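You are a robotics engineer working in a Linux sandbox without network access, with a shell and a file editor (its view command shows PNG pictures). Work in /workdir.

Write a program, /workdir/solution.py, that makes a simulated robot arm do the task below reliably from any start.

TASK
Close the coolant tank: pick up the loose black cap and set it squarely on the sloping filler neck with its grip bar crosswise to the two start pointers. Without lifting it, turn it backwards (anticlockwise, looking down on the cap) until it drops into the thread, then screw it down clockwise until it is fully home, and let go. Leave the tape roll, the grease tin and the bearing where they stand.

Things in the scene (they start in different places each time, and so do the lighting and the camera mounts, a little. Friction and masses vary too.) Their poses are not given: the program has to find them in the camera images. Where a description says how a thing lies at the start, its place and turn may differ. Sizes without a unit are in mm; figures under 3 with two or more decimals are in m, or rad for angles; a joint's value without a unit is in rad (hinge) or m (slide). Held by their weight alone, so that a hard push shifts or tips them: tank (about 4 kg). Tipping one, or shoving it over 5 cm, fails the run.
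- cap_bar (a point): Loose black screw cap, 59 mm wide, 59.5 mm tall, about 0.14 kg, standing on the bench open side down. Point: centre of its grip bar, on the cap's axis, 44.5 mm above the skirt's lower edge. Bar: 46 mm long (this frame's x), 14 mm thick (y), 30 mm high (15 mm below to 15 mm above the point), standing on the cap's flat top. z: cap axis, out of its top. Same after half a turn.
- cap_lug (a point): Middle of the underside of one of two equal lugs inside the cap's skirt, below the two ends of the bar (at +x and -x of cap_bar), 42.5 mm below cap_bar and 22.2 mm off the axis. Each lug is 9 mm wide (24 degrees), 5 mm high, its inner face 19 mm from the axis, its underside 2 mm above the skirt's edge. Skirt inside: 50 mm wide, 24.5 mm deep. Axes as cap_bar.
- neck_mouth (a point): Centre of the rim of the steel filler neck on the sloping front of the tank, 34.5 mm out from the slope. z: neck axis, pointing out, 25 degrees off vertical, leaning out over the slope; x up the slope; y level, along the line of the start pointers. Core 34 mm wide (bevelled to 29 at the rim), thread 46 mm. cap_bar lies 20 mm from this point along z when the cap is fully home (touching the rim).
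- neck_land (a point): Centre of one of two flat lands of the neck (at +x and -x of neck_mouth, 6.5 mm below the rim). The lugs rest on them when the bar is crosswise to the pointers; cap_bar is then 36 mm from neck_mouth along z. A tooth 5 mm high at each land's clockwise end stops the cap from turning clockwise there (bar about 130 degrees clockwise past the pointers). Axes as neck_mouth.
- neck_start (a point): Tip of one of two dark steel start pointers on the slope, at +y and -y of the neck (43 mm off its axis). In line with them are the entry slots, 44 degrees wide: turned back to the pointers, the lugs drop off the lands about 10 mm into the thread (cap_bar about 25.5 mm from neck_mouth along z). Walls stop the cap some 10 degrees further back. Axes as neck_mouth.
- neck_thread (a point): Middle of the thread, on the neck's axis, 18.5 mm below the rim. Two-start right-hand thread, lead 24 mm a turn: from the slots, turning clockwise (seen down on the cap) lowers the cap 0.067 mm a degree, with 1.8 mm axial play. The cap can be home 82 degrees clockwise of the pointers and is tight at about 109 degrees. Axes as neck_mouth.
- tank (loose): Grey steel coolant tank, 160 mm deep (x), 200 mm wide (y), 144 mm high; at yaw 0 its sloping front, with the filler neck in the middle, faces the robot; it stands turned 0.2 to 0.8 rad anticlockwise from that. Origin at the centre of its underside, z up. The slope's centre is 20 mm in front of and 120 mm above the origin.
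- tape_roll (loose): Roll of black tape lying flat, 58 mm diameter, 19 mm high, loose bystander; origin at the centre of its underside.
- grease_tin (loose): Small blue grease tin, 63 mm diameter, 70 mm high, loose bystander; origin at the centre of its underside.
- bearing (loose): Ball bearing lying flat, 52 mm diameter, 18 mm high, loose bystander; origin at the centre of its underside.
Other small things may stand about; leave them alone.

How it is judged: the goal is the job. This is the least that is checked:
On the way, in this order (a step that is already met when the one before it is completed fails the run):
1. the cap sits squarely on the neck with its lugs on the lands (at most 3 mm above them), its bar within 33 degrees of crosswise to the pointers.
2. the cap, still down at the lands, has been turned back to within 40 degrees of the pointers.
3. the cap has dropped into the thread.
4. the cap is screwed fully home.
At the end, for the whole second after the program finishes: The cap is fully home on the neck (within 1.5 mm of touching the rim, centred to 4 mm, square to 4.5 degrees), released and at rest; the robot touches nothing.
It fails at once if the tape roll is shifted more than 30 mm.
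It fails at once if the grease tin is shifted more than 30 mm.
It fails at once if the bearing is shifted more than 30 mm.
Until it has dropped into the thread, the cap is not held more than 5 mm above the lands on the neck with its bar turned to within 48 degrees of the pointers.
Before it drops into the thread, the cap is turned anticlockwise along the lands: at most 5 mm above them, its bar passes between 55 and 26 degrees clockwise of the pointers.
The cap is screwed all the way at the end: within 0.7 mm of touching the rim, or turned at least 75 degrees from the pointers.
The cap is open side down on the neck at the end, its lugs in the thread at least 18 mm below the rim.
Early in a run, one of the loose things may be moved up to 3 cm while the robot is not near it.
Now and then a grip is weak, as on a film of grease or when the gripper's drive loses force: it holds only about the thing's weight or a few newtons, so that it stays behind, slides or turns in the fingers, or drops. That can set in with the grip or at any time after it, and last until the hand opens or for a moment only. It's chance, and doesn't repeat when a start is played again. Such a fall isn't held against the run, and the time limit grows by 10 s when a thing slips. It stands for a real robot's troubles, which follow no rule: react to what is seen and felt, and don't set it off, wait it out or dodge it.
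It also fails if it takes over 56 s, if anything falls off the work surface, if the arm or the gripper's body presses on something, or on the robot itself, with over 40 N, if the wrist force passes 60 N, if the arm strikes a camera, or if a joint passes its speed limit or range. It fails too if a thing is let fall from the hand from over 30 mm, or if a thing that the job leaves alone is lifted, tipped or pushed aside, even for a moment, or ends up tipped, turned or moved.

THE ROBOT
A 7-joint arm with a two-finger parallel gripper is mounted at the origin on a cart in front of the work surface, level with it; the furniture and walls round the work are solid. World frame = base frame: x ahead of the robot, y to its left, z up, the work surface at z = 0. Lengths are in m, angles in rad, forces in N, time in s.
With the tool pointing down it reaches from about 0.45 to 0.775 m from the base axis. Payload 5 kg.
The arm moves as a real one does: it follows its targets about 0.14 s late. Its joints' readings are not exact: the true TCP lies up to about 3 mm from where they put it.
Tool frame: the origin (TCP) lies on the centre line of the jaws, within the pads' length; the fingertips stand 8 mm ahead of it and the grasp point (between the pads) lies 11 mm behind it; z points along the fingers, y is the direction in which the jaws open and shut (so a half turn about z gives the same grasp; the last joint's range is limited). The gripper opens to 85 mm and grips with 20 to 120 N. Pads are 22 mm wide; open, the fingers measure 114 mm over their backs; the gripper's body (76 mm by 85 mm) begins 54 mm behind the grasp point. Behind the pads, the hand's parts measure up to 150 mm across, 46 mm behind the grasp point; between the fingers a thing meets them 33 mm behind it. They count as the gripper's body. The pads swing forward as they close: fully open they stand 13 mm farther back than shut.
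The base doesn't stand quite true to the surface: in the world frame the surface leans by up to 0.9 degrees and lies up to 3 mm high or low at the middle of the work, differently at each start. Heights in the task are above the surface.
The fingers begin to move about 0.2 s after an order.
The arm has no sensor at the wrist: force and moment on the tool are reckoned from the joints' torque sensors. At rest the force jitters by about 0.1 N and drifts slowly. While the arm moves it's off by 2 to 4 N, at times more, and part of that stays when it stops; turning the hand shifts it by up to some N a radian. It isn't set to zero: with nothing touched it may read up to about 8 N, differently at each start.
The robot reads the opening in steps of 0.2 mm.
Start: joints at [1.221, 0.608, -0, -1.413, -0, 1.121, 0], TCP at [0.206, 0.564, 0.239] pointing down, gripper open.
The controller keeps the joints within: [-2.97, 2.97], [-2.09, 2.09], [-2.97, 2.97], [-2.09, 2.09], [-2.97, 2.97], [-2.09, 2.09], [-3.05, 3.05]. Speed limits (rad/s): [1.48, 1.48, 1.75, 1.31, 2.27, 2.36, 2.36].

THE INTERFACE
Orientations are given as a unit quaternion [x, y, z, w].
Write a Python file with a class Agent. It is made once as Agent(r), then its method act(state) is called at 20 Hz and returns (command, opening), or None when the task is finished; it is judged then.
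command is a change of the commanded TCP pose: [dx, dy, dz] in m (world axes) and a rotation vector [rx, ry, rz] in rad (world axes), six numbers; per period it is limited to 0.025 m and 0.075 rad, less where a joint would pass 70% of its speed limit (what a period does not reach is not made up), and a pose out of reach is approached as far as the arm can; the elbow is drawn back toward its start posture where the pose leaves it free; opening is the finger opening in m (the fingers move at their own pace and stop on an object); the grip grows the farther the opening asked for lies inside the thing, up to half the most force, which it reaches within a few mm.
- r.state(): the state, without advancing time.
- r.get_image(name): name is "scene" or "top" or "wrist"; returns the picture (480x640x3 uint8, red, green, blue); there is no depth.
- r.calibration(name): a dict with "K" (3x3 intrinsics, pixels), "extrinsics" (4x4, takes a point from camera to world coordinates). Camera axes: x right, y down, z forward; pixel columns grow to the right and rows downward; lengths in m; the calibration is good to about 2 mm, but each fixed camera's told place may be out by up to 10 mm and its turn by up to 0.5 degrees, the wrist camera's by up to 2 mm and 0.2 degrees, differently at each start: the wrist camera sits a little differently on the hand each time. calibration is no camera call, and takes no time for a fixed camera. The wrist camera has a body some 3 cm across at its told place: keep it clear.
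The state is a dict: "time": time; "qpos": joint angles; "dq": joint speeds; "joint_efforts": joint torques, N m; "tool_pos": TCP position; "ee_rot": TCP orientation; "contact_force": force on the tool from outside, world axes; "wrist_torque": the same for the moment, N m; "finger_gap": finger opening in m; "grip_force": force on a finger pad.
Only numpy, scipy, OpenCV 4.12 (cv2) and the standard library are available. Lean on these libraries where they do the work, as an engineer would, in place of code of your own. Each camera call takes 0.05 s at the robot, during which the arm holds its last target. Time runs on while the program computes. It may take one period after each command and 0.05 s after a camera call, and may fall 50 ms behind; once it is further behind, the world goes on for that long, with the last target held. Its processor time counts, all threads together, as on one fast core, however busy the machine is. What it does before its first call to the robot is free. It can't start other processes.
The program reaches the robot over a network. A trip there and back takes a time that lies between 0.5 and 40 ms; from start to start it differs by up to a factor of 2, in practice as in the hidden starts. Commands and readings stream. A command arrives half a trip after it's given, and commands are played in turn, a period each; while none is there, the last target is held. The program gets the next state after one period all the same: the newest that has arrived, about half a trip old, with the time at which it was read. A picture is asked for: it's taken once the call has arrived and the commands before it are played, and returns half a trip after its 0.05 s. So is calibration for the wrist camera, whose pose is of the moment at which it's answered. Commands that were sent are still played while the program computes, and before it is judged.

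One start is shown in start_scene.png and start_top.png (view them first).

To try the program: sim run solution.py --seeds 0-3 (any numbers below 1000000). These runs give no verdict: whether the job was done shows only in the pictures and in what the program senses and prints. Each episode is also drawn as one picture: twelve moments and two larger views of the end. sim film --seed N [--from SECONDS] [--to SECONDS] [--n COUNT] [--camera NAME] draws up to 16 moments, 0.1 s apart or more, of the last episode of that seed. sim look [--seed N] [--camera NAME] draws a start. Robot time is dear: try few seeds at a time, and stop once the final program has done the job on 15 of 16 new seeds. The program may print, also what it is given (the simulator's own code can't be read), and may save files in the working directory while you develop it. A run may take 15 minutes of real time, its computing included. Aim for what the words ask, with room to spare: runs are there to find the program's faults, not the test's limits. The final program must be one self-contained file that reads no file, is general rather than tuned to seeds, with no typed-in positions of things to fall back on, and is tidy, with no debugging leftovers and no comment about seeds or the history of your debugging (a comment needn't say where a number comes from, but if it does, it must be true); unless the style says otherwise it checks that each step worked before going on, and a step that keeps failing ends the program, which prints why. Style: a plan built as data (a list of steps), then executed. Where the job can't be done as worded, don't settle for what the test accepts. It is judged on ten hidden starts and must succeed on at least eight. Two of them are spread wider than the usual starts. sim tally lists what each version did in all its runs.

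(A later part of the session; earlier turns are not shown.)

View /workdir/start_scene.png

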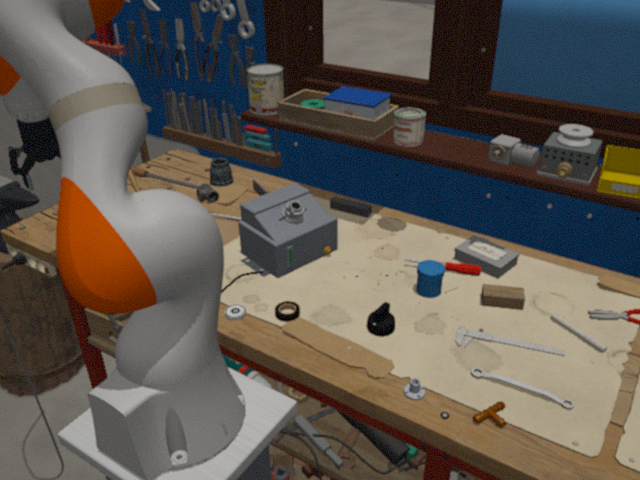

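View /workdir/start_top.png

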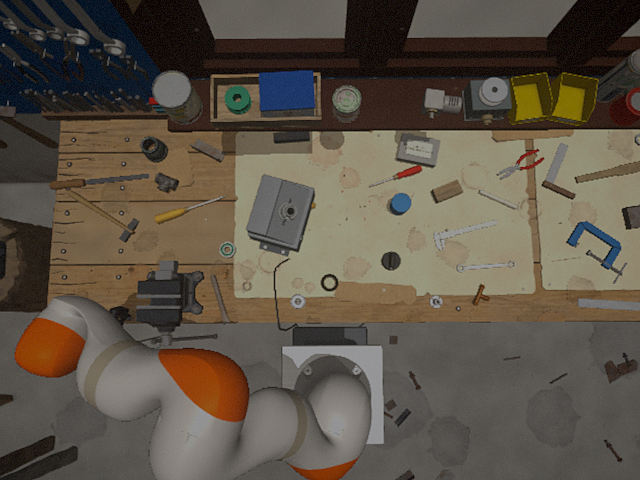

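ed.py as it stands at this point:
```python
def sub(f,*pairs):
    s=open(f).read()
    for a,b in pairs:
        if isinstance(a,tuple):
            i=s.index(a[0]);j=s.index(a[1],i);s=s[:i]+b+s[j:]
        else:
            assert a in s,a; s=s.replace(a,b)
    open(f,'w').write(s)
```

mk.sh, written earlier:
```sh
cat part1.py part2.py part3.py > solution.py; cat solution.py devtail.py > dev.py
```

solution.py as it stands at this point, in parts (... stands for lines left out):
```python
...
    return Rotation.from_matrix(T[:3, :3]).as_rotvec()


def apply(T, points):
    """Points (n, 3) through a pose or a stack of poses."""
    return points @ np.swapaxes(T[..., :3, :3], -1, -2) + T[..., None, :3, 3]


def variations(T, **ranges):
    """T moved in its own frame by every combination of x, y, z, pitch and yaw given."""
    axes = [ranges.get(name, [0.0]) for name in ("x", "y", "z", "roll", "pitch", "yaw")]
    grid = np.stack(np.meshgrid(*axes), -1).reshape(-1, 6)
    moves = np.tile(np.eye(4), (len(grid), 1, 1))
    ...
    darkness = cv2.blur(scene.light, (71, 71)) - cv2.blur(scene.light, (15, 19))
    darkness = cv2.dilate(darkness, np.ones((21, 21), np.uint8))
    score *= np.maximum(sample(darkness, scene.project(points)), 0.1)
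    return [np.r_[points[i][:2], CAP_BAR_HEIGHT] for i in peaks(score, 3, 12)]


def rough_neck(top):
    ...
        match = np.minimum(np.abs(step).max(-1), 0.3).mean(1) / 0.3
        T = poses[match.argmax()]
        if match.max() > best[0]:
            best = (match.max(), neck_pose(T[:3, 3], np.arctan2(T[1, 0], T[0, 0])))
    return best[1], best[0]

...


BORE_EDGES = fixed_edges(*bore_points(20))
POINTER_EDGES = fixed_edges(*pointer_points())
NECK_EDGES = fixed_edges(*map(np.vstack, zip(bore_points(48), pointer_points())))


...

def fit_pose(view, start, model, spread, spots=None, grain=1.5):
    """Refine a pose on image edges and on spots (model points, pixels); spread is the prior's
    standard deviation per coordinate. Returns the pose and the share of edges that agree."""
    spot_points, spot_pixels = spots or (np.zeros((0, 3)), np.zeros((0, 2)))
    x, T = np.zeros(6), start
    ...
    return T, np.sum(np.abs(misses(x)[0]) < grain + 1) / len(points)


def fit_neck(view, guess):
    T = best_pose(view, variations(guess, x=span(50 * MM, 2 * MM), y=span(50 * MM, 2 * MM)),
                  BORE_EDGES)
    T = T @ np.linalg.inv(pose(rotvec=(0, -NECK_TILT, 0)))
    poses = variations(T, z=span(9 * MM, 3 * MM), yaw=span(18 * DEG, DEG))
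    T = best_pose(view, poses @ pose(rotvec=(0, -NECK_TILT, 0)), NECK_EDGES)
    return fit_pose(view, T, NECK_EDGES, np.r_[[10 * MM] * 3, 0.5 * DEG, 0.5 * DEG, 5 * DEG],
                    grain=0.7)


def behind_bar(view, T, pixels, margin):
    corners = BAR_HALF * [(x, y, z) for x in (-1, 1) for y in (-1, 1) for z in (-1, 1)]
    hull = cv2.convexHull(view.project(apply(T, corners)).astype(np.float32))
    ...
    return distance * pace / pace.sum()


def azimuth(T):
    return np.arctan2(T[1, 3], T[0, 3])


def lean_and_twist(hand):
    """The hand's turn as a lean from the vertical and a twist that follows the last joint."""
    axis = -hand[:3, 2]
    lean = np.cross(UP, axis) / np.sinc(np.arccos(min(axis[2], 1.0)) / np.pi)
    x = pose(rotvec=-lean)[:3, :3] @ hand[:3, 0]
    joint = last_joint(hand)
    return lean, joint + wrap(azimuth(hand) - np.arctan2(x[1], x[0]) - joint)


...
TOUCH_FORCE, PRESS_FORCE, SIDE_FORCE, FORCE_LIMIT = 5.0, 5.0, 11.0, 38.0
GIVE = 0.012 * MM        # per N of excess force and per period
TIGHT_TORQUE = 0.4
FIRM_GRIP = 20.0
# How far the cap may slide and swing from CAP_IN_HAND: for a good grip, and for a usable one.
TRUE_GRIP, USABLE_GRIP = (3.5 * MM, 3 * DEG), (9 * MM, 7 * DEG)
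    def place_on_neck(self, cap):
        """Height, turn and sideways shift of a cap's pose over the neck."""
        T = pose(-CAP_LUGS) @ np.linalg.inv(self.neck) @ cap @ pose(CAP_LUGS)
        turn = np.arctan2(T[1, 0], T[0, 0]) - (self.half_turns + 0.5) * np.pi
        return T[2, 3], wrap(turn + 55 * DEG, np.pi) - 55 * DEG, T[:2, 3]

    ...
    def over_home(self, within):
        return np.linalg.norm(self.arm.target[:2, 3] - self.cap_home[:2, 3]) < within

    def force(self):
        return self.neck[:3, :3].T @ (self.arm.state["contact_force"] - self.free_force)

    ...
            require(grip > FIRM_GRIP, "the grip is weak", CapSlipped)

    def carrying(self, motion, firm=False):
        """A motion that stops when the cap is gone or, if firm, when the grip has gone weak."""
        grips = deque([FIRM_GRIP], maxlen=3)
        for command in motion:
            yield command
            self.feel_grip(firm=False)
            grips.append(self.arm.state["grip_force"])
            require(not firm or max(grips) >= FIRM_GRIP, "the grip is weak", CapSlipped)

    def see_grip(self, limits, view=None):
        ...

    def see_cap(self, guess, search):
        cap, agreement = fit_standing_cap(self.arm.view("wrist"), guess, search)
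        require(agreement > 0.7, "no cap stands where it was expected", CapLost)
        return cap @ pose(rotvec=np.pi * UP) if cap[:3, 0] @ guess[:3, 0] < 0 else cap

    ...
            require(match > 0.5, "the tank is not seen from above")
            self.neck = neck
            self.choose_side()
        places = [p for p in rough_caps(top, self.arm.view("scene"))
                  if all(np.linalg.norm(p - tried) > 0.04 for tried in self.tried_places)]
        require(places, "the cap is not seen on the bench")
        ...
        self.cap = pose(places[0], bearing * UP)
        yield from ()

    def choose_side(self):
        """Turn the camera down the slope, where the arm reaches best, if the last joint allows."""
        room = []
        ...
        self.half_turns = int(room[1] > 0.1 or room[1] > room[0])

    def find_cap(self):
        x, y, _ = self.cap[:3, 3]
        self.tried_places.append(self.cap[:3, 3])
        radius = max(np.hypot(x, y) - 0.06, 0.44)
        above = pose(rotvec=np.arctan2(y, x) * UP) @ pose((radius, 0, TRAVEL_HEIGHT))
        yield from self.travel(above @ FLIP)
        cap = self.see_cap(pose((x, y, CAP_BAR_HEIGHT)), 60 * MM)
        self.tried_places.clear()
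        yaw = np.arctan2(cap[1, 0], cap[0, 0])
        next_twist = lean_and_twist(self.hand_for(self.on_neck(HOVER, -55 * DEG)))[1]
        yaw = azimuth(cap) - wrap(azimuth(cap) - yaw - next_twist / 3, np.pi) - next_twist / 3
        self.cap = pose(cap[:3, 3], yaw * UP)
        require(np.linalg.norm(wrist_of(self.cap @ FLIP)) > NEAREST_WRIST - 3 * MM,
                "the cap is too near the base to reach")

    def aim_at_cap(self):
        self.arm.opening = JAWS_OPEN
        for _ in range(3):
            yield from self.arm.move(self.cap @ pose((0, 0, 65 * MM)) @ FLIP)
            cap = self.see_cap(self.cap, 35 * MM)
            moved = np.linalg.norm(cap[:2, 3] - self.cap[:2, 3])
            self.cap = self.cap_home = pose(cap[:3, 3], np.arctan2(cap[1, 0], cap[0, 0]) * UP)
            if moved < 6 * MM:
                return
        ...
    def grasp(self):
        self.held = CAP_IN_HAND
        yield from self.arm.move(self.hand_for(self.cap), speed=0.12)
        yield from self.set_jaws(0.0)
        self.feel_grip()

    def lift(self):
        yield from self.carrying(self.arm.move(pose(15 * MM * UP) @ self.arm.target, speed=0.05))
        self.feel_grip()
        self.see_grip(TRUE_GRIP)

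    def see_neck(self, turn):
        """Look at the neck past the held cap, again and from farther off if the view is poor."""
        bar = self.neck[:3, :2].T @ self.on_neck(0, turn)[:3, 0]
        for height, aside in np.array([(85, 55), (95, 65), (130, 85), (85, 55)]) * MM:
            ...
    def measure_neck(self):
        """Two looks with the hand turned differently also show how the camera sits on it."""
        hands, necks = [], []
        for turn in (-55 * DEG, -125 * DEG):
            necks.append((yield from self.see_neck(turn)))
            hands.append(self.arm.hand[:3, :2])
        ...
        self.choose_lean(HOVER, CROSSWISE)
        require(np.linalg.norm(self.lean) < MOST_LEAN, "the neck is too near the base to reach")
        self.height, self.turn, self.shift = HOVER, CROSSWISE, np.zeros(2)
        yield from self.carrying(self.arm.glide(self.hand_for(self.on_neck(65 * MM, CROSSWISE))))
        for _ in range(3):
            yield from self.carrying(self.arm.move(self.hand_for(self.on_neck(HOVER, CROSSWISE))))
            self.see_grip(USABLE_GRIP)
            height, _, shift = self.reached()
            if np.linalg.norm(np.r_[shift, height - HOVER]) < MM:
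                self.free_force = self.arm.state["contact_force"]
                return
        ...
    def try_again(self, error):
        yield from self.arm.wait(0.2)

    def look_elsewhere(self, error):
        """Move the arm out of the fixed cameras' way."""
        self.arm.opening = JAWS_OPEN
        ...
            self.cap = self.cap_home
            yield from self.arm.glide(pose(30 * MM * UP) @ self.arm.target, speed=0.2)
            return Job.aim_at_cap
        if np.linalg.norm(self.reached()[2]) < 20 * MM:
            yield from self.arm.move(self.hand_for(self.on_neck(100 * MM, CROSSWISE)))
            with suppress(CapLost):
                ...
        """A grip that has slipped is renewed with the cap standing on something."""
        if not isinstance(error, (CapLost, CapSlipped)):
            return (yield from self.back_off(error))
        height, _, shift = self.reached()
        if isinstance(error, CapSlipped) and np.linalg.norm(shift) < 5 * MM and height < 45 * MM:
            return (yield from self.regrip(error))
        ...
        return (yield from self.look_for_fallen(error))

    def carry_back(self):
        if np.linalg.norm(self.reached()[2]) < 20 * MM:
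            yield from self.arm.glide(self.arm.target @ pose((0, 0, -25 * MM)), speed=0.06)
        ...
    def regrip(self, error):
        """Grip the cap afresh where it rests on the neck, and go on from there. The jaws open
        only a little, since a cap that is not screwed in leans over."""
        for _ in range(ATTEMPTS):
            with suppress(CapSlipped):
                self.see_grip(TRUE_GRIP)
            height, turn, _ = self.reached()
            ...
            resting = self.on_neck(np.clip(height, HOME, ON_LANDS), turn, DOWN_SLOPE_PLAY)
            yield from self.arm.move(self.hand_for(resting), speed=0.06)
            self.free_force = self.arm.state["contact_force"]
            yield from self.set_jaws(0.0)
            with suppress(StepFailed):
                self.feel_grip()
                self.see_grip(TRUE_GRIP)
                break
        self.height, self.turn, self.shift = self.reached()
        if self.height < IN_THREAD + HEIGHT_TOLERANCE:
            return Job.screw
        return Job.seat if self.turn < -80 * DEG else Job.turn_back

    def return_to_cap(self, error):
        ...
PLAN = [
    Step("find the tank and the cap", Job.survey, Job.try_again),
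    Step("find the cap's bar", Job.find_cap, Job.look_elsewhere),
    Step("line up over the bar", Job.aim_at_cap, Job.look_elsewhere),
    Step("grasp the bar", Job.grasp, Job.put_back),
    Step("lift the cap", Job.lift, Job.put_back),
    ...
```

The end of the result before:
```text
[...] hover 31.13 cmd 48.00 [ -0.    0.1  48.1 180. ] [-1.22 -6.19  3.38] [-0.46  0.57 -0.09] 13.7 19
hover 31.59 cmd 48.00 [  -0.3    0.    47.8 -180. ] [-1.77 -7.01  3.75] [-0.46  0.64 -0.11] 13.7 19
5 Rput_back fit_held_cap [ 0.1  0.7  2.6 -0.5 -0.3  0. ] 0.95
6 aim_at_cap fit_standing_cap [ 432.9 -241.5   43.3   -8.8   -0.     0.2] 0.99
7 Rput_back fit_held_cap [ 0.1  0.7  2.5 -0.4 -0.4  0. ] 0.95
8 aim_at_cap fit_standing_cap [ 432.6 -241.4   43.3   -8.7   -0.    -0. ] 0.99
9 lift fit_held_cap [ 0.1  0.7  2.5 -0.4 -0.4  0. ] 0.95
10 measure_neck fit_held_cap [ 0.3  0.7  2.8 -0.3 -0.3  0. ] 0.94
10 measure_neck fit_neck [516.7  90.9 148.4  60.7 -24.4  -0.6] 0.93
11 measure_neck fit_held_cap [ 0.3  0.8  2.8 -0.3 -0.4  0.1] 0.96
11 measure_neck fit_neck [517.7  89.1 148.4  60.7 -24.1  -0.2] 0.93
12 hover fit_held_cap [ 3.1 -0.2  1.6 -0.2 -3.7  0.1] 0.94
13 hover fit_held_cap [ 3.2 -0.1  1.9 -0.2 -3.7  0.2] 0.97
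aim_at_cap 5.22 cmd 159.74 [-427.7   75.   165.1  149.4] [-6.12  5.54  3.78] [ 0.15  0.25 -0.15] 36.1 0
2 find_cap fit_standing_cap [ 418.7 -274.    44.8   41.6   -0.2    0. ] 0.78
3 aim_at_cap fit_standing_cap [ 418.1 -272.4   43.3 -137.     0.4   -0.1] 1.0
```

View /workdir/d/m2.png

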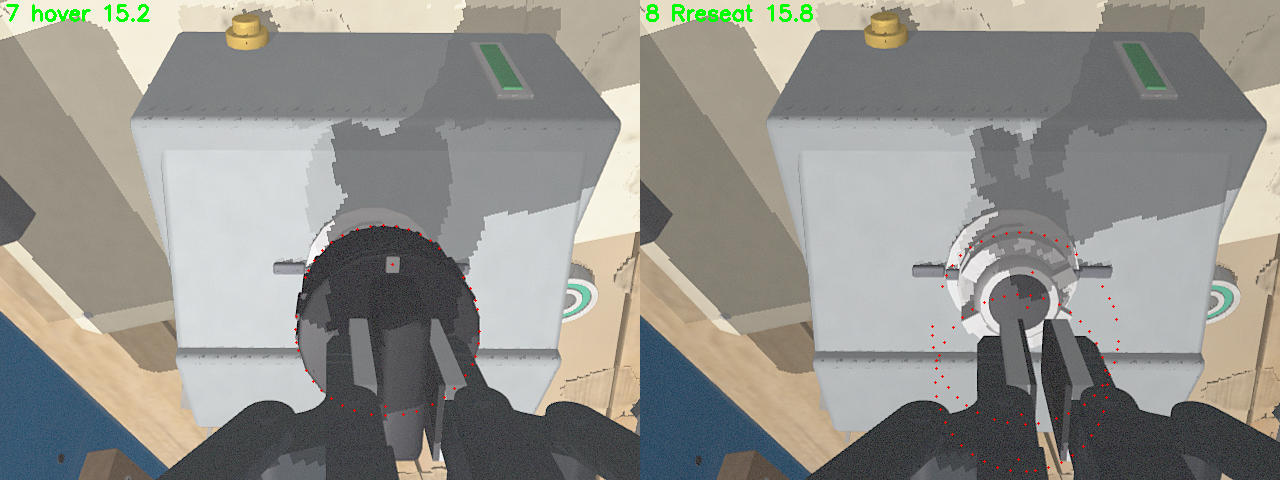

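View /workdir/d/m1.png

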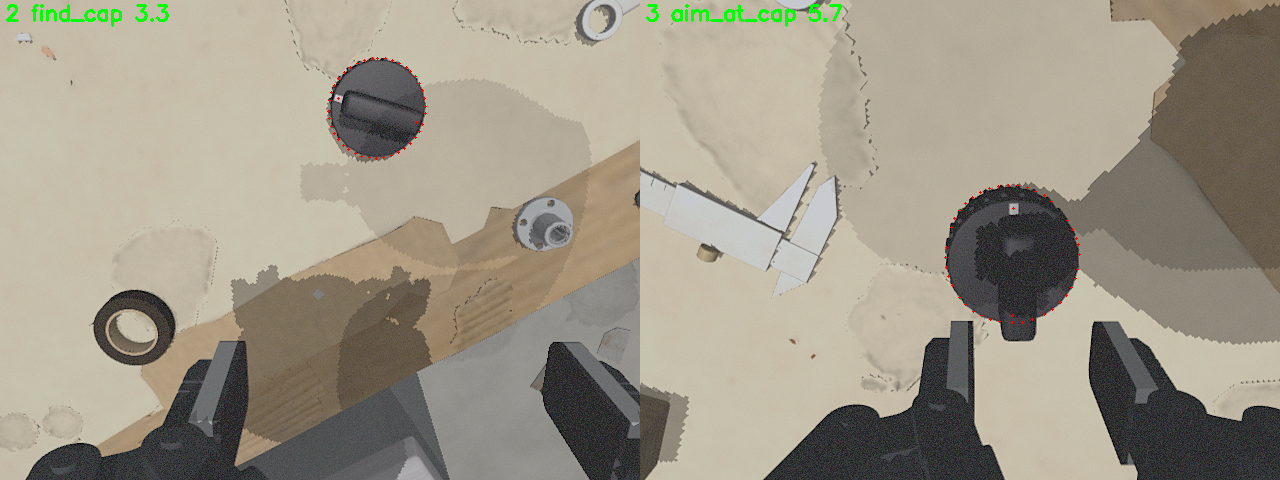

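```bash
cd /workdir; python3 - <<'E'
from ed import sub
sub('part1.py',
("    return [np.r_[points[i][:2], CAP_BAR_HEIGHT] for i in peaks(score, 3, 12)]","    return [np.r_[points[i][:2], CAP_BAR_HEIGHT] for i in peaks(score, 3, 12)\n            if score[i] > score.max() / 2]"),
('x, y, z, pitch and yaw given','x, y, z, pitch and yaw given'),
('''    axes = [ranges.get(name, [0.0]) for name in ("x", "y", "z", "roll", "pitch", "yaw")]''','''    axes = [ranges.get(name, [0.0]) for name in ("x", "y", "z", "roll", "pitch", "yaw")]'''),
("every combination of x, y, z, pitch and yaw given","every combination of the given shifts and turns"),
(("def fit_neck","def behind_bar"),'''def fit_neck(view, guess):
    """Find the bore near the guess, then the tank's turn from the pointers, then refine."""
    grid, tilt = span(50 * MM, 2 * MM), neck_pose((0, 0, 0), 0)
    T = best_pose(view, variations(guess, x=grid, y=grid), BORE_EDGES)
    poses = variations(T @ np.linalg.inv(tilt), z=span(9 * MM, 3 * MM), yaw=span(18 * DEG, DEG))
    T = best_pose(view, poses @ tilt, NECK_EDGES)
    spread = np.r_[10 * MM, 10 * MM, 10 * MM, 0.5 * DEG, 0.5 * DEG, 5 * DEG]
    return fit_pose(view, T, NECK_EDGES, spread, grain=0.7)


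'''),
("POINTER_EDGES = fixed_edges(*pointer_points())\n",""),
("    standard deviation per coordinate. Returns the pose and the share of edges that agree.\"\"\"","    standard deviation per coordinate and grain the edges' roughness in pixels. Returns the pose\n    and the share of edges that agree with it.\"\"\""),
)
sub('part3.py',
("FIRM_GRIP = 20.0","FIRM_GRIP = 40.0"),
('''        """A motion that stops when the cap is gone or, if firm, when the grip has gone weak."""''','''        """A motion that stops when the cap is gone. With firm set, a grip gone weak stops it too,
        unless the neck is by then the nearest place to rest the cap."""'''),
('''            require(not firm or max(grips) >= FIRM_GRIP, "the grip is weak", CapSlipped)''','''            if firm and not self.over_neck(0.1):
                require(max(grips) >= FIRM_GRIP, "the grip is weak", CapSlipped)'''),
("    def force(self):","    def over_neck(self, within):\n        return np.linalg.norm(self.reached()[2]) < within\n\n    def force(self):"),
("np.linalg.norm(self.reached()[2]) < 20 * MM","self.over_neck(20 * MM)"),
("""        height, _, shift = self.reached()
        if isinstance(error, CapSlipped) and np.linalg.norm(shift) < 5 * MM and height < 45 * MM:""","""        if isinstance(error, CapSlipped) and self.over_neck(5 * MM) and self.reached()[0] < 45 * MM:"""),
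('agreement > 0.7, "no cap stands where it was expected"','agreement > 0.6, "no upright cap is seen where one was expected"'),
(("        places = [p for p","    def choose_side"),'''        places = rough_caps(top, self.arm.view("scene"))
        require(places, "the cap is not seen on the bench")
        self.cap = pose(min(places, key=lambda place: sum(
            np.linalg.norm(place - tried) < 0.04 for tried in self.tried_places)))
        yield from ()

'''),
(("        x, y, _ = self.cap[:3, 3]\n","        require(np.linalg.norm(wrist_of"),'''        x, y, _ = self.cap[:3, 3]
        radius = max(np.hypot(x, y) - 0.06, 0.44)
        new_angle = 0.6 * (len(self.tried_places) % 2)
        above = (pose(rotvec=azimuth(self.cap) * UP)
                 @ pose((radius, 0, TRAVEL_HEIGHT), new_angle * UP))
        yield from self.travel(above @ FLIP)
        self.tried_places.append(self.cap[:3, 3])
        cap = self.see_cap(pose((x, y, CAP_BAR_HEIGHT)), 60 * MM)
        self.tried_places.clear()
        # Of the two ways round, take the one on the way to the hand's turn at the neck.
        _, twist = lean_and_twist(self.hand_for(self.on_neck(HOVER, LOOK_TURNS[0])))
        handy = azimuth(cap) - twist / 3
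        self.cap = pose(cap[:3, 3], (handy + wrap(heading(cap) - handy, np.pi)) * UP)
'''),
("np.arctan2(cap[1, 0], cap[0, 0]) * UP","heading(cap) * UP"),
("np.arctan2(T[1, 0], T[0, 0]) - (self","heading(T) - (self"),
("for turn in (-55 * DEG, -125 * DEG):","for turn in LOOK_TURNS:"),
("LEAD = 24","LOOK_TURNS = np.array([-55, -125]) * DEG\nLEAD = 24"),
(("        yield from self.carrying(self.arm.glide(self.hand_for(self.on_neck(65","            self.see_grip(USABLE_GRIP)\n            height"),'''        above = self.hand_for(self.on_neck(62 * MM, CROSSWISE))
        yield from self.carrying(self.arm.glide(above, speed=0.12))
        for _ in range(3):
            hand = self.hand_for(self.on_neck(HOVER, CROSSWISE))
            yield from self.carrying(self.arm.move(hand, speed=0.05))
'''),
("    def look_elsewhere(","    def look_from_above(self, error):\n        yield from ()\n        return Job.find_cap\n\n    def look_elsewhere("),
("Job.aim_at_cap, Job.look_elsewhere","Job.aim_at_cap, Job.look_from_above"),
("""            yield from self.set_jaws(0.0)
            with suppress(StepFailed):
                self.feel_grip()
                self.see_grip(TRUE_GRIP)
                break
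""","""            yield from self.set_jaws(0.0)
            try:
                self.feel_grip()
                self.see_grip(TRUE_GRIP)
                break
            except CapSlipped:
                continue
            except CapLost:
                return (yield from self.look_elsewhere(error))
"""),
("        for _ in range(ATTEMPTS):\n            with suppress","        for _ in range(3):\n            with suppress"),
)
sub('part2.py',("\n\ndef azimuth(T):\n    return np.arctan2(T[1, 3], T[0, 3])\n",""),
("heading_a","spin_a"),("heading_b","spin_b"),
("    x = pose(rotvec=-lean)[:3, :3] @ hand[:3, 0]\n",""),("np.arctan2(x[1], x[0]) - joint","heading(pose(rotvec=-lean) @ hand) - joint"))
sub('part1.py',("def apply(",'''def azimuth(T):
    """Direction of the pose's place as seen from the origin."""
    return np.arctan2(T[1, 3], T[0, 3])


def heading(T):
    """Direction of the pose's x axis."""
    return np.arctan2(T[1, 0], T[0, 0])


def apply('''),("np.arctan2(T[1, 0], T[0, 0]))) ","heading(T)))") if False else ("neck_pose(T[:3, 3], np.arctan2(T[1, 0], T[0, 0]))","neck_pose(T[:3, 3], heading(T))"))
E
sh mk.sh; awk 'length>100{print FILENAME": "FNR}' solution.py; sed -n '/the arm$/,$p' solution.py
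```

```text
solution.py: 221
# ---------------------------------------------------------------- the arm

FLIP = pose(rotvec=(np.pi, 0, 0))    # between a frame with z up and the tool pointing down it
SHOULDER_HEIGHT, UPPER_ARM, FOREARM, WRIST_TO_TCP = 0.36, 0.42, 0.40, 0.2914
LAST_JOINT_LIMIT = 3.05
NEAREST_WRIST = 0.413    # from the shoulder: the elbow is then just short of its limit


def wrist_of(hand):
    """The wrist's centre as seen from the shoulder."""
    return hand[:3, 3] - WRIST_TO_TCP * hand[:3, 2] - SHOULDER_HEIGHT * UP


def within_reach(hand):
    wrist = wrist_of(hand)
    return pose(wrist * max(NEAREST_WRIST / np.linalg.norm(wrist) - 1, 0)) @ hand


def last_joint(hand):
    """The last joint's angle for a pose, with the elbow up."""
    wrist = wrist_of(hand)
    cosine = (wrist @ wrist - UPPER_ARM ** 2 - FOREARM ** 2) / (2 * UPPER_ARM * FOREARM)
    elbow = np.arccos(np.clip(cosine, -1, 1))
    pitch = (np.arctan2(np.hypot(*wrist[:2]), wrist[2]) + elbow
             - np.arctan2(FOREARM * np.sin(elbow), UPPER_ARM + FOREARM * np.cos(elbow)))
    forearm = Rotation.from_euler("ZY", (np.arctan2(wrist[1], wrist[0]), pitch))
    return wrap((forearm.inv() * Rotation.from_matrix(hand[:3, :3])).as_euler("ZYZ")[2] + np.pi)


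def steps(distance, speed):
    """A distance split into periods, with a smooth start and stop."""
    cruise = abs(distance) / speed
    ramp = np.hanning(2 + int(np.clip(round(np.sqrt(cruise) * 12), 1, 10)))[1:-1]
    pace = np.convolve(np.ones(int(cruise / PERIOD) + 1), ramp)
    return distance * pace / pace.sum()


def lean_and_twist(hand):
    """The hand's turn as a lean from the vertical and a twist that follows the last joint."""
    axis = -hand[:3, 2]
    lean = np.cross(UP, axis) / np.sinc(np.arccos(min(axis[2], 1.0)) / np.pi)
    joint = last_joint(hand)
    return lean, joint + wrap(azimuth(hand) - heading(pose(rotvec=-lean) @ hand) - joint)


class Arm:
    """Motions are generators: each yield is one period's change of the commanded pose."""

    def __init__(self, robot):
        self.robot = robot
        self.state = robot.state()
        self.start = self.target = self.hand
        self.opening = 85 * MM
        wrist = robot.calibration("wrist")
        self.wrist_K = np.asarray(wrist["K"])
        self.eye = np.linalg.inv(self.hand) @ wrist["extrinsics"]

    @property
    def hand(self):
        return pose(self.state["tool_pos"], Rotation.from_quat(self.state["ee_rot"]).as_rotvec())

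    def view(self, name):
        image = self.robot.get_image(name)
        if name == "wrist":
            return View(image, self.wrist_K, self.hand @ self.eye)
        told = self.robot.calibration(name)
        return View(image, np.asarray(told["K"]), np.asarray(told["extrinsics"]))

    def step_to(self, T):
        command = np.r_[T[:3, 3] - self.target[:3, 3], rotvec_of(T @ np.linalg.inv(self.target))]
        self.target = T
        return command

    def wait(self, seconds):
        for _ in range(round(seconds / PERIOD)):
            yield np.zeros(6)

    def settle(self):
        """Wait for the arm to stand still, clear of things, and take its pose as the target."""
        yield from self.wait(0.15)
        for _ in range(20):
            before = self.hand
            yield np.zeros(6)
            change = np.linalg.inv(before) @ self.hand
            if (np.linalg.norm(change[:3, 3]) < 0.1 * MM
                    and np.linalg.norm(rotvec_of(change)) < 0.03 * DEG):
                break
        if np.abs(self.hand - self.target).max() > 0.4 * MM:
            self.target = self.hand

    def glide(self, goal, speed=0.35, turn_speed=1.2):
        """Move smoothly to a pose: straight if it is near, else in an arc round the base."""
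        a, b = self.target[:3, 3], goal[:3, 3]
        (lean_a, twist_a), (lean_b, twist_b) = lean_and_twist(self.target), lean_and_twist(goal)
        spin_a, spin_b = azimuth(self.target) - twist_a, azimuth(goal) - twist_b
        polar_a, polar_b = (np.array([np.hypot(*T[:2, 3]), azimuth(T), T[2, 3]])
                            for T in (self.target, goal))
        distance = np.linalg.norm(b - a)
        turn = max(abs(twist_b - twist_a),
                   np.hypot(spin_b - spin_a, 2 * np.linalg.norm(lean_b - lean_a)))
        for u in np.cumsum(steps(1.0, 1 / max(distance / speed, turn / turn_speed, 1e-6))):
            radius, bearing, z = polar_a + u * (polar_b - polar_a)
            position = (a + u * (b - a) if distance < 0.16
                        else (radius * np.cos(bearing), radius * np.sin(bearing), z))
            hand = (pose(position, lean_a + u * (lean_b - lean_a))
                    @ pose(rotvec=(spin_a + u * (spin_b - spin_a)) * UP) @ FLIP)
            yield self.step_to(within_reach(hand))

    def move(self, goal, **speeds):
        yield from self.glide(goal, **speeds)
        yield from self.settle()


# ---------------------------------------------------------------- the job

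# Heights of the cap's frame over the neck's, and its turn anticlockwise from the pointers.
HOVER, ON_LANDS, IN_THREAD, HOME = np.array([48, 36, 25.5, 20]) * MM
CROSSWISE, SNUG, TIGHT, TURN_LIMIT = np.array([-90, -95, -109, -127]) * DEG
LOOK_TURNS = np.array([-55, -125]) * DEG
LEAD = 24 * MM / (2 * np.pi)
HEIGHT_TOLERANCE = 3 * MM
MOST_LEAN = 6 * DEG
DOWN_SLOPE_PLAY = (-1.5 * MM, 0)    # a loose cap slides down the slope against the neck

CAP_IN_HAND = FLIP @ pose((0, 0, 1.5 * MM))    # the fingertips stay clear of the cap's flat top
JAWS_OPEN, JAWS_AJAR = 36 * MM, 21 * MM
TRAVEL_HEIGHT = 0.225    # of the TCP: a held cap clears the tank

TOUCH_FORCE, PRESS_FORCE, SIDE_FORCE, FORCE_LIMIT = 5.0, 5.0, 11.0, 38.0
GIVE = 0.012 * MM        # per N of excess force and per period
TIGHT_TORQUE = 0.4
FIRM_GRIP = 40.0
# How far the cap may slide and swing from CAP_IN_HAND: for a good grip, and for a usable one.
TRUE_GRIP, USABLE_GRIP = (3.5 * MM, 3 * DEG), (9 * MM, 7 * DEG)


class StepFailed(Exception):
    pass


class CapLost(StepFailed):
    pass


class CapSlipped(StepFailed):
    pass


def require(condition, reason, error=StepFailed):
    if not condition:
        raise error(reason)


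class Job:
    """The steps and the recoveries that PLAN names, and what they know of the scene."""

    def __init__(self, arm):
        self.arm = arm
        self.neck = None            # pose of the neck
        self.cap = None             # pose of the cap while it is not held
        self.held = CAP_IN_HAND     # pose of the cap in the tool frame while it is held
        self.cap_home = None        # where the cap was picked up from the bench
        self.tried_places = []      # where the cap was looked for in vain
        self.half_turns = 0         # which end of the bar, and so the camera, points up the slope
        self.lean = np.zeros(3)     # of the cap from the neck's axis, to keep it within reach
        self.height, self.turn, self.shift = HOVER, CROSSWISE, np.zeros(2)    # cap on the neck
        self.free_force = None      # force reading with nothing touched

    # ---- poses and senses

    def on_neck(self, height, turn, shift=(0, 0)):
        lugs = self.neck @ pose(np.r_[shift, height] + CAP_LUGS, self.lean)
        return lugs @ pose(-CAP_LUGS, (turn + (self.half_turns + 0.5) * np.pi) * UP)

    def choose_lean(self, *place):
        """Lean the cap just enough to keep the elbow off its limit at this place over the neck."""
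        self.lean = np.zeros(3)
        wrist = wrist_of(self.hand_for(self.on_neck(*place)))
        lack = max(NEAREST_WRIST + 2 * MM - np.linalg.norm(wrist), 0)
        axis = np.cross(UP, self.neck[:3, :3].T @ wrist / np.linalg.norm(wrist))
        self.lean = axis * lack / (axis @ axis) / (WRIST_TO_TCP - CAP_LUGS[2])

    def hand_for(self, cap):
        return cap @ np.linalg.inv(self.held)

    def place_on_neck(self, cap):
        """Height, turn and sideways shift of a cap's pose over the neck."""
        T = pose(-CAP_LUGS) @ np.linalg.inv(self.neck) @ cap @ pose(CAP_LUGS)
        turn = heading(T) - (self.half_turns + 0.5) * np.pi
        return T[2, 3], wrap(turn + 55 * DEG, np.pi) - 55 * DEG, T[:2, 3]

    def reached(self):
        return self.place_on_neck(self.arm.hand @ self.held)

    def over_home(self, within):
        return np.linalg.norm(self.arm.target[:2, 3] - self.cap_home[:2, 3]) < within

    def over_neck(self, within):
        return np.linalg.norm(self.reached()[2]) < within

    def force(self):
        return self.neck[:3, :3].T @ (self.arm.state["contact_force"] - self.free_force)

    def feel_grip(self, firm=True):
        gap, grip = self.arm.state["finger_gap"], self.arm.state["grip_force"]
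        require(gap > 9 * MM, "the cap is not between the fingers", CapLost)
        if firm:
            require(gap < 16 * MM, "the bar is askew between the fingers", CapSlipped)
            require(grip > FIRM_GRIP, "the grip is weak", CapSlipped)

    def carrying(self, motion, firm=False):
        """A motion that stops when the cap is gone. With firm set, a grip gone weak stops it too,
        unless the neck is by then the nearest place to rest the cap."""
        grips = deque([FIRM_GRIP], maxlen=3)
        for command in motion:
            yield command
            self.feel_grip(firm=False)
            grips.append(self.arm.state["grip_force"])
            if firm and not self.over_neck(0.1):
                require(max(grips) >= FIRM_GRIP, "the grip is weak", CapSlipped)

    def see_grip(self, limits, view=None):
        """Measure how the cap sits in the hand."""
        view = view or self.arm.view("wrist")
        for search in (False, True):
            cap, agreement = fit_held_cap(view, self.arm.hand @ self.held, search)
            if agreement > 0.85:
                break
        require(agreement > 0.6, "the cap is not seen in the hand", CapSlipped)
        self.held = np.linalg.inv(self.arm.hand) @ cap
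        change = np.linalg.inv(CAP_IN_HAND) @ self.held
        slide, swing = np.linalg.norm(change[[0, 2], 3]), np.linalg.norm(rotvec_of(change))
        require(slide < limits[0] and swing < limits[1],
                f"the cap slid {slide / MM:.0f} mm and swung {swing / DEG:.0f} degrees in the hand",
                CapSlipped)

    def see_cap(self, guess, search):
        cap, agreement = fit_standing_cap(self.arm.view("wrist"), guess, search)
        require(agreement > 0.6, "no upright cap is seen where one was expected", CapLost)
        return cap @ pose(rotvec=np.pi * UP) if cap[:3, 0] @ guess[:3, 0] < 0 else cap

    # ---- motions

    def travel(self, goal):
        """Go to a pose at or above the travel height, rising to that height first."""
        rise = TRAVEL_HEIGHT - 0.04 - self.arm.target[2, 3]
        if rise > 0 and np.linalg.norm(goal[:2, 3] - self.arm.target[:2, 3]) > 0.03:
            yield from self.arm.glide(pose(rise * UP) @ self.arm.target, speed=0.18)
        yield from self.arm.move(goal)

    def set_jaws(self, opening):
        self.arm.opening = opening
        yield from self.arm.wait(0.3)
        for _ in range(20):
            gap = self.arm.state["finger_gap"]
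            yield from self.arm.wait(PERIOD)
            if abs(self.arm.state["finger_gap"] - gap) < 0.5 * MM:
                break

    def guide(self, descend=0.0, turn=0.0, press=None):
        """One period of moving the cap on the neck, giving way to side forces, and along the
        axis too if a force to press with is given."""
        self.feel_grip(firm=press is not None)
        force = self.force()
        require(np.linalg.norm(force) < FORCE_LIMIT, "the cap jams on the neck")
        excess = force[:2] - np.clip(force[:2], -SIDE_FORCE, SIDE_FORCE)
        self.shift = 0.99 * self.shift + GIVE * excess
        if press is not None:
            descend += GIVE * (press - force[2])
        self.height -= descend
        self.turn += turn
        return self.arm.step_to(self.hand_for(self.on_neck(self.height, self.turn, self.shift)))

    def lower_onto(self, expected):
        """Lower the cap along the axis until it touches; the height at which it did."""
        rest = min(self.force()[2], 2.0)
        while self.force()[2] < rest + TOUCH_FORCE and self.height > expected - 7 * MM:
            speed = 9 * MM if self.height > expected + 2 * MM else 3 * MM
            yield self.guide(descend=speed * PERIOD)
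        self.height = self.reached()[0]
        for _ in range(4):
            yield self.guide()
        self.see_grip(TRUE_GRIP)
        self.height, self.turn, self.shift = self.place_on_neck(self.arm.target @ self.held)
        return self.reached()[0]

    # ---- steps

    def survey(self):
        top = self.arm.view("top")
        if self.neck is None:
            neck, match = rough_neck(top)
            require(match > 0.5, "the tank is not seen from above")
            self.neck = neck
            self.choose_side()
        places = rough_caps(top, self.arm.view("scene"))
        require(places, "the cap is not seen on the bench")
        self.cap = pose(min(places, key=lambda place: sum(
            np.linalg.norm(place - tried) < 0.04 for tried in self.tried_places)))
        yield from ()

    def choose_side(self):
        """Turn the camera down the slope, where the arm reaches best, if the last joint allows."""
        room = []
        for self.half_turns in (0, 1):
            hands = [self.hand_for(self.on_neck(HOME, turn))
                     for turn in np.linspace(-130 * DEG, 10 * DEG, 15)]
            room.append(LAST_JOINT_LIMIT - max(abs(last_joint(hand)) for hand in hands))
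        self.half_turns = int(room[1] > 0.1 or room[1] > room[0])

    def find_cap(self):
        x, y, _ = self.cap[:3, 3]
        radius = max(np.hypot(x, y) - 0.06, 0.44)
        new_angle = 0.6 * (len(self.tried_places) % 2)
        above = (pose(rotvec=azimuth(self.cap) * UP)
                 @ pose((radius, 0, TRAVEL_HEIGHT), new_angle * UP))
        yield from self.travel(above @ FLIP)
        self.tried_places.append(self.cap[:3, 3])
        cap = self.see_cap(pose((x, y, CAP_BAR_HEIGHT)), 60 * MM)
        self.tried_places.clear()
        # Of the two ways round, take the one on the way to the hand's turn at the neck.
        _, twist = lean_and_twist(self.hand_for(self.on_neck(HOVER, LOOK_TURNS[0])))
        handy = azimuth(cap) - twist / 3
        self.cap = pose(cap[:3, 3], (handy + wrap(heading(cap) - handy, np.pi)) * UP)
        require(np.linalg.norm(wrist_of(self.cap @ FLIP)) > NEAREST_WRIST - 3 * MM,
                "the cap is too near the base to reach")

    def aim_at_cap(self):
        self.arm.opening = JAWS_OPEN
        for _ in range(3):
            yield from self.arm.move(self.cap @ pose((0, 0, 65 * MM)) @ FLIP)
            cap = self.see_cap(self.cap, 35 * MM)
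            moved = np.linalg.norm(cap[:2, 3] - self.cap[:2, 3])
            self.cap = self.cap_home = pose(cap[:3, 3], heading(cap) * UP)
            if moved < 6 * MM:
                return
        raise StepFailed("the cap does not keep still")

    def grasp(self):
        self.held = CAP_IN_HAND
        yield from self.arm.move(self.hand_for(self.cap), speed=0.12)
        yield from self.set_jaws(0.0)
        self.feel_grip()

    def lift(self):
        yield from self.carrying(self.arm.move(pose(15 * MM * UP) @ self.arm.target, speed=0.05))
        self.feel_grip()
        self.see_grip(TRUE_GRIP)

    def see_neck(self, turn):
        """Look at the neck past the held cap, again and from farther off if the view is poor."""
        bar = self.neck[:3, :2].T @ self.on_neck(0, turn)[:3, 0]
        for height, aside in np.array([(85, 55), (95, 65), (130, 85), (85, 55)]) * MM:
            self.choose_lean(height, turn, -aside * bar)
            hand = self.hand_for(self.on_neck(height, turn, -aside * bar))
            yield from self.carrying(self.travel(hand), firm=True)
            view = self.arm.view("wrist")
            self.see_grip(USABLE_GRIP, view)
            neck, agreement = fit_neck(view, self.neck)
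            surprise = np.linalg.norm(neck[:3, 3] - self.neck[:3, 3])
            if agreement > 0.5:
                self.neck = neck_pose(neck[:3, 3], np.arctan2(-neck[0, 1], neck[1, 1]))
            if agreement > (0.65 if surprise < 20 * MM else 0.9):
                return neck
        raise StepFailed("the neck is not seen where it was expected")

    def measure_neck(self):
        """Two looks with the hand turned differently also show how the camera sits on it."""
        hands, necks = [], []
        for turn in LOOK_TURNS:
            necks.append((yield from self.see_neck(turn)))
            hands.append(self.arm.hand[:3, :2])
        # The neck is in one place for both looks, and the jaws centre the bar.
        equations = np.vstack([hands[0] - hands[1], (0, 1)])
        misses = np.r_[necks[0][:3, 3] - necks[1][:3, 3], self.held[1, 3]]
        error = np.linalg.lstsq(equations, misses, rcond=None)[0]
        require(np.linalg.norm(error) < 5 * MM, "the two looks at the neck disagree")
        self.arm.eye[:2, 3] -= error
        self.held[:2, 3] -= error
        self.neck = pose(np.mean([n[:3, 3] - h @ error for n, h in zip(necks, hands)], 0),
                         Rotation.from_matrix([n[:3, :3] for n in necks]).mean().as_rotvec())

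    def hover(self):
        self.choose_lean(HOVER, CROSSWISE)
        require(np.linalg.norm(self.lean) < MOST_LEAN, "the neck is too near the base to reach")
        self.height, self.turn, self.shift = HOVER, CROSSWISE, np.zeros(2)
        above = self.hand_for(self.on_neck(62 * MM, CROSSWISE))
        yield from self.carrying(self.arm.glide(above, speed=0.12))
        for _ in range(3):
            hand = self.hand_for(self.on_neck(HOVER, CROSSWISE))
            yield from self.carrying(self.arm.move(hand, speed=0.05))
            self.see_grip(USABLE_GRIP)
            height, _, shift = self.reached()
            if np.linalg.norm(np.r_[shift, height - HOVER]) < MM:
                self.free_force = self.arm.state["contact_force"]
                return
        raise CapSlipped("the cap keeps moving in the hand")

    def seat(self):
        height = yield from self.lower_onto(ON_LANDS)
        require(abs(height - ON_LANDS) < HEIGHT_TOLERANCE,
                f"the cap stopped {(height - ON_LANDS) / MM:.1f} mm from the lands")
        self.neck = self.neck @ pose((0, 0, height - ON_LANDS))
        self.height += ON_LANDS - height

    def turn_back(self):
        for step in steps(-self.turn, 0.9):
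            yield self.guide(turn=step, press=PRESS_FORCE)
        for _ in range(3):
            yield self.guide()
        require(abs(self.reached()[1]) < 5 * DEG, "the cap did not turn back to the pointers")

    def drop(self):
        for turn in (0, 6 * DEG, -6 * DEG):
            for step in steps(turn - self.turn, 0.3):
                yield self.guide(turn=step)
            height = yield from self.lower_onto(IN_THREAD + LEAD * turn)
            if height < IN_THREAD + HEIGHT_TOLERANCE:
                return
        raise StepFailed("the cap does not drop into the thread")

    def screw(self):
        for step in steps(SNUG - self.turn, 0.9):
            sinking = self.height > HOME + 0.2 * MM
            yield self.guide(descend=-step * LEAD * sinking, turn=step, press=PRESS_FORCE)
        yield from self.arm.wait(0.15)
        self.see_grip(TRUE_GRIP)
        self.height, self.turn, self.shift = self.place_on_neck(self.arm.target @ self.held)
        require(self.height < HOME + 2 * MM,
                f"the cap stands {(self.height - HOME) / MM:.1f} mm above home")

    def tighten(self):
        """Turn on until the torque rises above the loose cap's; more is asked of an early rise."""
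        torques, rise = [], 0.0
        while rise < TIGHT_TORQUE * (1 if self.turn < TIGHT else 2):
            require(self.turn > TURN_LIMIT, "the cap does not get tight")
            yield self.guide(turn=-0.25 * PERIOD, press=PRESS_FORCE)
            torques.append(self.neck[:3, 2] @ self.arm.state["wrist_torque"])
            rise = np.mean(torques[-3:]) - np.median(torques[:8])
        yield from self.arm.wait(0.15)
        self.feel_grip()

    def release(self):
        self.cap = self.arm.hand @ self.held
        yield from self.set_jaws(JAWS_OPEN)
        require(self.arm.state["finger_gap"] > JAWS_OPEN - 3 * MM, "the fingers do not open")
        yield from self.arm.move(self.arm.target @ pose((0, 0, -65 * MM)), speed=0.15)

    def inspect(self):
        self.cap = self.see_cap(self.cap, 10 * MM)
        height, turn, shift = self.place_on_neck(self.cap)
        print(f"cap {(height - HOME) / MM:+.1f} mm from home, {np.linalg.norm(shift) / MM:.1f} mm "
              f"off the axis, {-turn / DEG:.0f} degrees past the pointers")
        require(height < HOME + HEIGHT_TOLERANCE and turn < SNUG, "the cap is not home")
        yield from ()

    # ---- recoveries: each returns the step to go on from

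    def try_again(self, error):
        yield from self.arm.wait(0.2)

    def look_from_above(self, error):
        yield from ()
        return Job.find_cap

    def look_elsewhere(self, error):
        """Move the arm out of the fixed cameras' way."""
        self.arm.opening = JAWS_OPEN
        yield from self.travel(self.arm.start)
        return Job.survey

    def look_for_fallen(self, error):
        """A cap that fell may stand on its old place or on the neck, right under the hand."""
        self.held = CAP_IN_HAND
        yield from self.set_jaws(JAWS_OPEN)
        if self.over_home(0.06):
            self.cap = self.cap_home
            yield from self.arm.glide(pose(30 * MM * UP) @ self.arm.target, speed=0.2)
            return Job.aim_at_cap
        if self.over_neck(20 * MM):
            yield from self.arm.move(self.hand_for(self.on_neck(100 * MM, CROSSWISE)))
            with suppress(CapLost):
                self.cap = self.see_cap(self.on_neck(ON_LANDS, CROSSWISE), 10 * MM)
                return (yield from self.return_to_cap(error))
        return (yield from self.look_elsewhere(error))

    def put_back(self, error):
        """A grip that has slipped is renewed with the cap standing on something."""
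        if not isinstance(error, (CapLost, CapSlipped)):
            return (yield from self.back_off(error))
        if isinstance(error, CapSlipped) and self.over_neck(5 * MM) and self.reached()[0] < 45 * MM:
            return (yield from self.regrip(error))
        with suppress(CapLost):
            self.feel_grip(firm=False)
            yield from self.carrying(self.carry_back())
        return (yield from self.look_for_fallen(error))

    def carry_back(self):
        if self.over_neck(20 * MM):
            yield from self.arm.glide(self.arm.target @ pose((0, 0, -25 * MM)), speed=0.06)
        if not self.over_home(0.03):
            yield from self.arm.glide(self.cap_home @ pose((0, 0, 0.16)) @ FLIP)
        if self.arm.target[2, 3] > self.cap_home[2, 3] + 35 * MM:
            yield from self.arm.glide(self.cap_home @ pose((0, 0, 30 * MM)) @ FLIP, speed=0.18)
        yield from self.arm.settle()
        with suppress(CapSlipped):
            self.see_grip(TRUE_GRIP)
        rest = self.arm.state["contact_force"][2]
        for command in self.arm.move(self.hand_for(self.cap_home @ pose(2 * MM * UP)), speed=0.03):
            yield command
            if self.arm.state["contact_force"][2] > rest + 2 * TOUCH_FORCE:
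                yield self.arm.step_to(self.arm.hand)
                break

    def back_off(self, error):
        """Draw the cap away from the neck, to measure the neck again."""
        yield from self.arm.move(self.arm.target @ pose((0, 0, -30 * MM)), speed=0.1)
        return Job.measure_neck

    def reseat(self, error):
        recovery = self.regrip if isinstance(error, (CapLost, CapSlipped)) else self.back_off
        return (yield from recovery(error))

    def regrip(self, error):
        """Grip the cap afresh where it rests on the neck, and go on from there. The jaws open
        only a little, since a cap that is not screwed in leans over."""
        for _ in range(3):
            with suppress(CapSlipped):
                self.see_grip(TRUE_GRIP)
            height, turn, _ = self.reached()
            yield self.arm.step_to(self.arm.hand)
            yield from self.set_jaws(JAWS_AJAR)
            self.held = CAP_IN_HAND
            resting = self.on_neck(np.clip(height, HOME, ON_LANDS), turn, DOWN_SLOPE_PLAY)
            yield from self.arm.move(self.hand_for(resting), speed=0.06)
            self.free_force = self.arm.state["contact_force"]
            yield from self.set_jaws(0.0)
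            try:
                self.feel_grip()
                self.see_grip(TRUE_GRIP)
                break
            except CapSlipped:
                continue
            except CapLost:
                return (yield from self.look_elsewhere(error))
        self.height, self.turn, self.shift = self.reached()
        if self.height < IN_THREAD + HEIGHT_TOLERANCE:
            return Job.screw
        return Job.seat if self.turn < -80 * DEG else Job.turn_back

    def return_to_cap(self, error):
        self.held = CAP_IN_HAND
        height, turn, _ = self.place_on_neck(self.cap)
        yield from self.arm.move(self.hand_for(self.on_neck(height, turn)), speed=0.12)
        return (yield from self.regrip(error))


Step = namedtuple("Step", "title action recovery")

PLAN = [
    Step("find the tank and the cap", Job.survey, Job.try_again),
    Step("find the cap's bar", Job.find_cap, Job.look_elsewhere),
    Step("line up over the bar", Job.aim_at_cap, Job.look_from_above),
    Step("grasp the bar", Job.grasp, Job.put_back),
    Step("lift the cap", Job.lift, Job.put_back),
    Step("measure the neck", Job.measure_neck, Job.put_back),
    Step("hold the cap over the neck", Job.hover, Job.put_back),
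    Step("set the cap on the lands", Job.seat, Job.reseat),
    Step("turn it back to the pointers", Job.turn_back, Job.regrip),
    Step("let it drop into the thread", Job.drop, Job.regrip),
    Step("screw it down", Job.screw, Job.regrip),
    Step("tighten it", Job.tighten, Job.regrip),
    Step("let go", Job.release, Job.try_again),
    Step("check that it is home", Job.inspect, Job.return_to_cap),
]
ATTEMPTS = 4


def execute(plan, job):
    """Run the steps in turn. After a failure the step's recovery says where to go on."""
    failures, index = Counter(), 0
    while index < len(plan):
        step = plan[index]
        try:
            yield from step.action(job)
            index += 1
        except StepFailed as error:
            failures[step] += 1
            print(f"{job.arm.state['time']:.1f} s: failed to {step.title}: {error}")
            if failures[step] == ATTEMPTS:
                print(f"giving up after {ATTEMPTS} attempts to {step.title}")
                return
            resume = yield from step.recovery(job, error)
            index = [s.action for s in plan].index(resume or step.action)
    print("the tank is closed")


class Agent:
    def __init__(self, robot):
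        self.arm = Arm(robot)
        self.commands = execute(PLAN, Job(self.arm))

    def act(self, state):
        self.arm.state = state
        command = next(self.commands, None)
        return None if command is None else (command, self.arm.opening)
```

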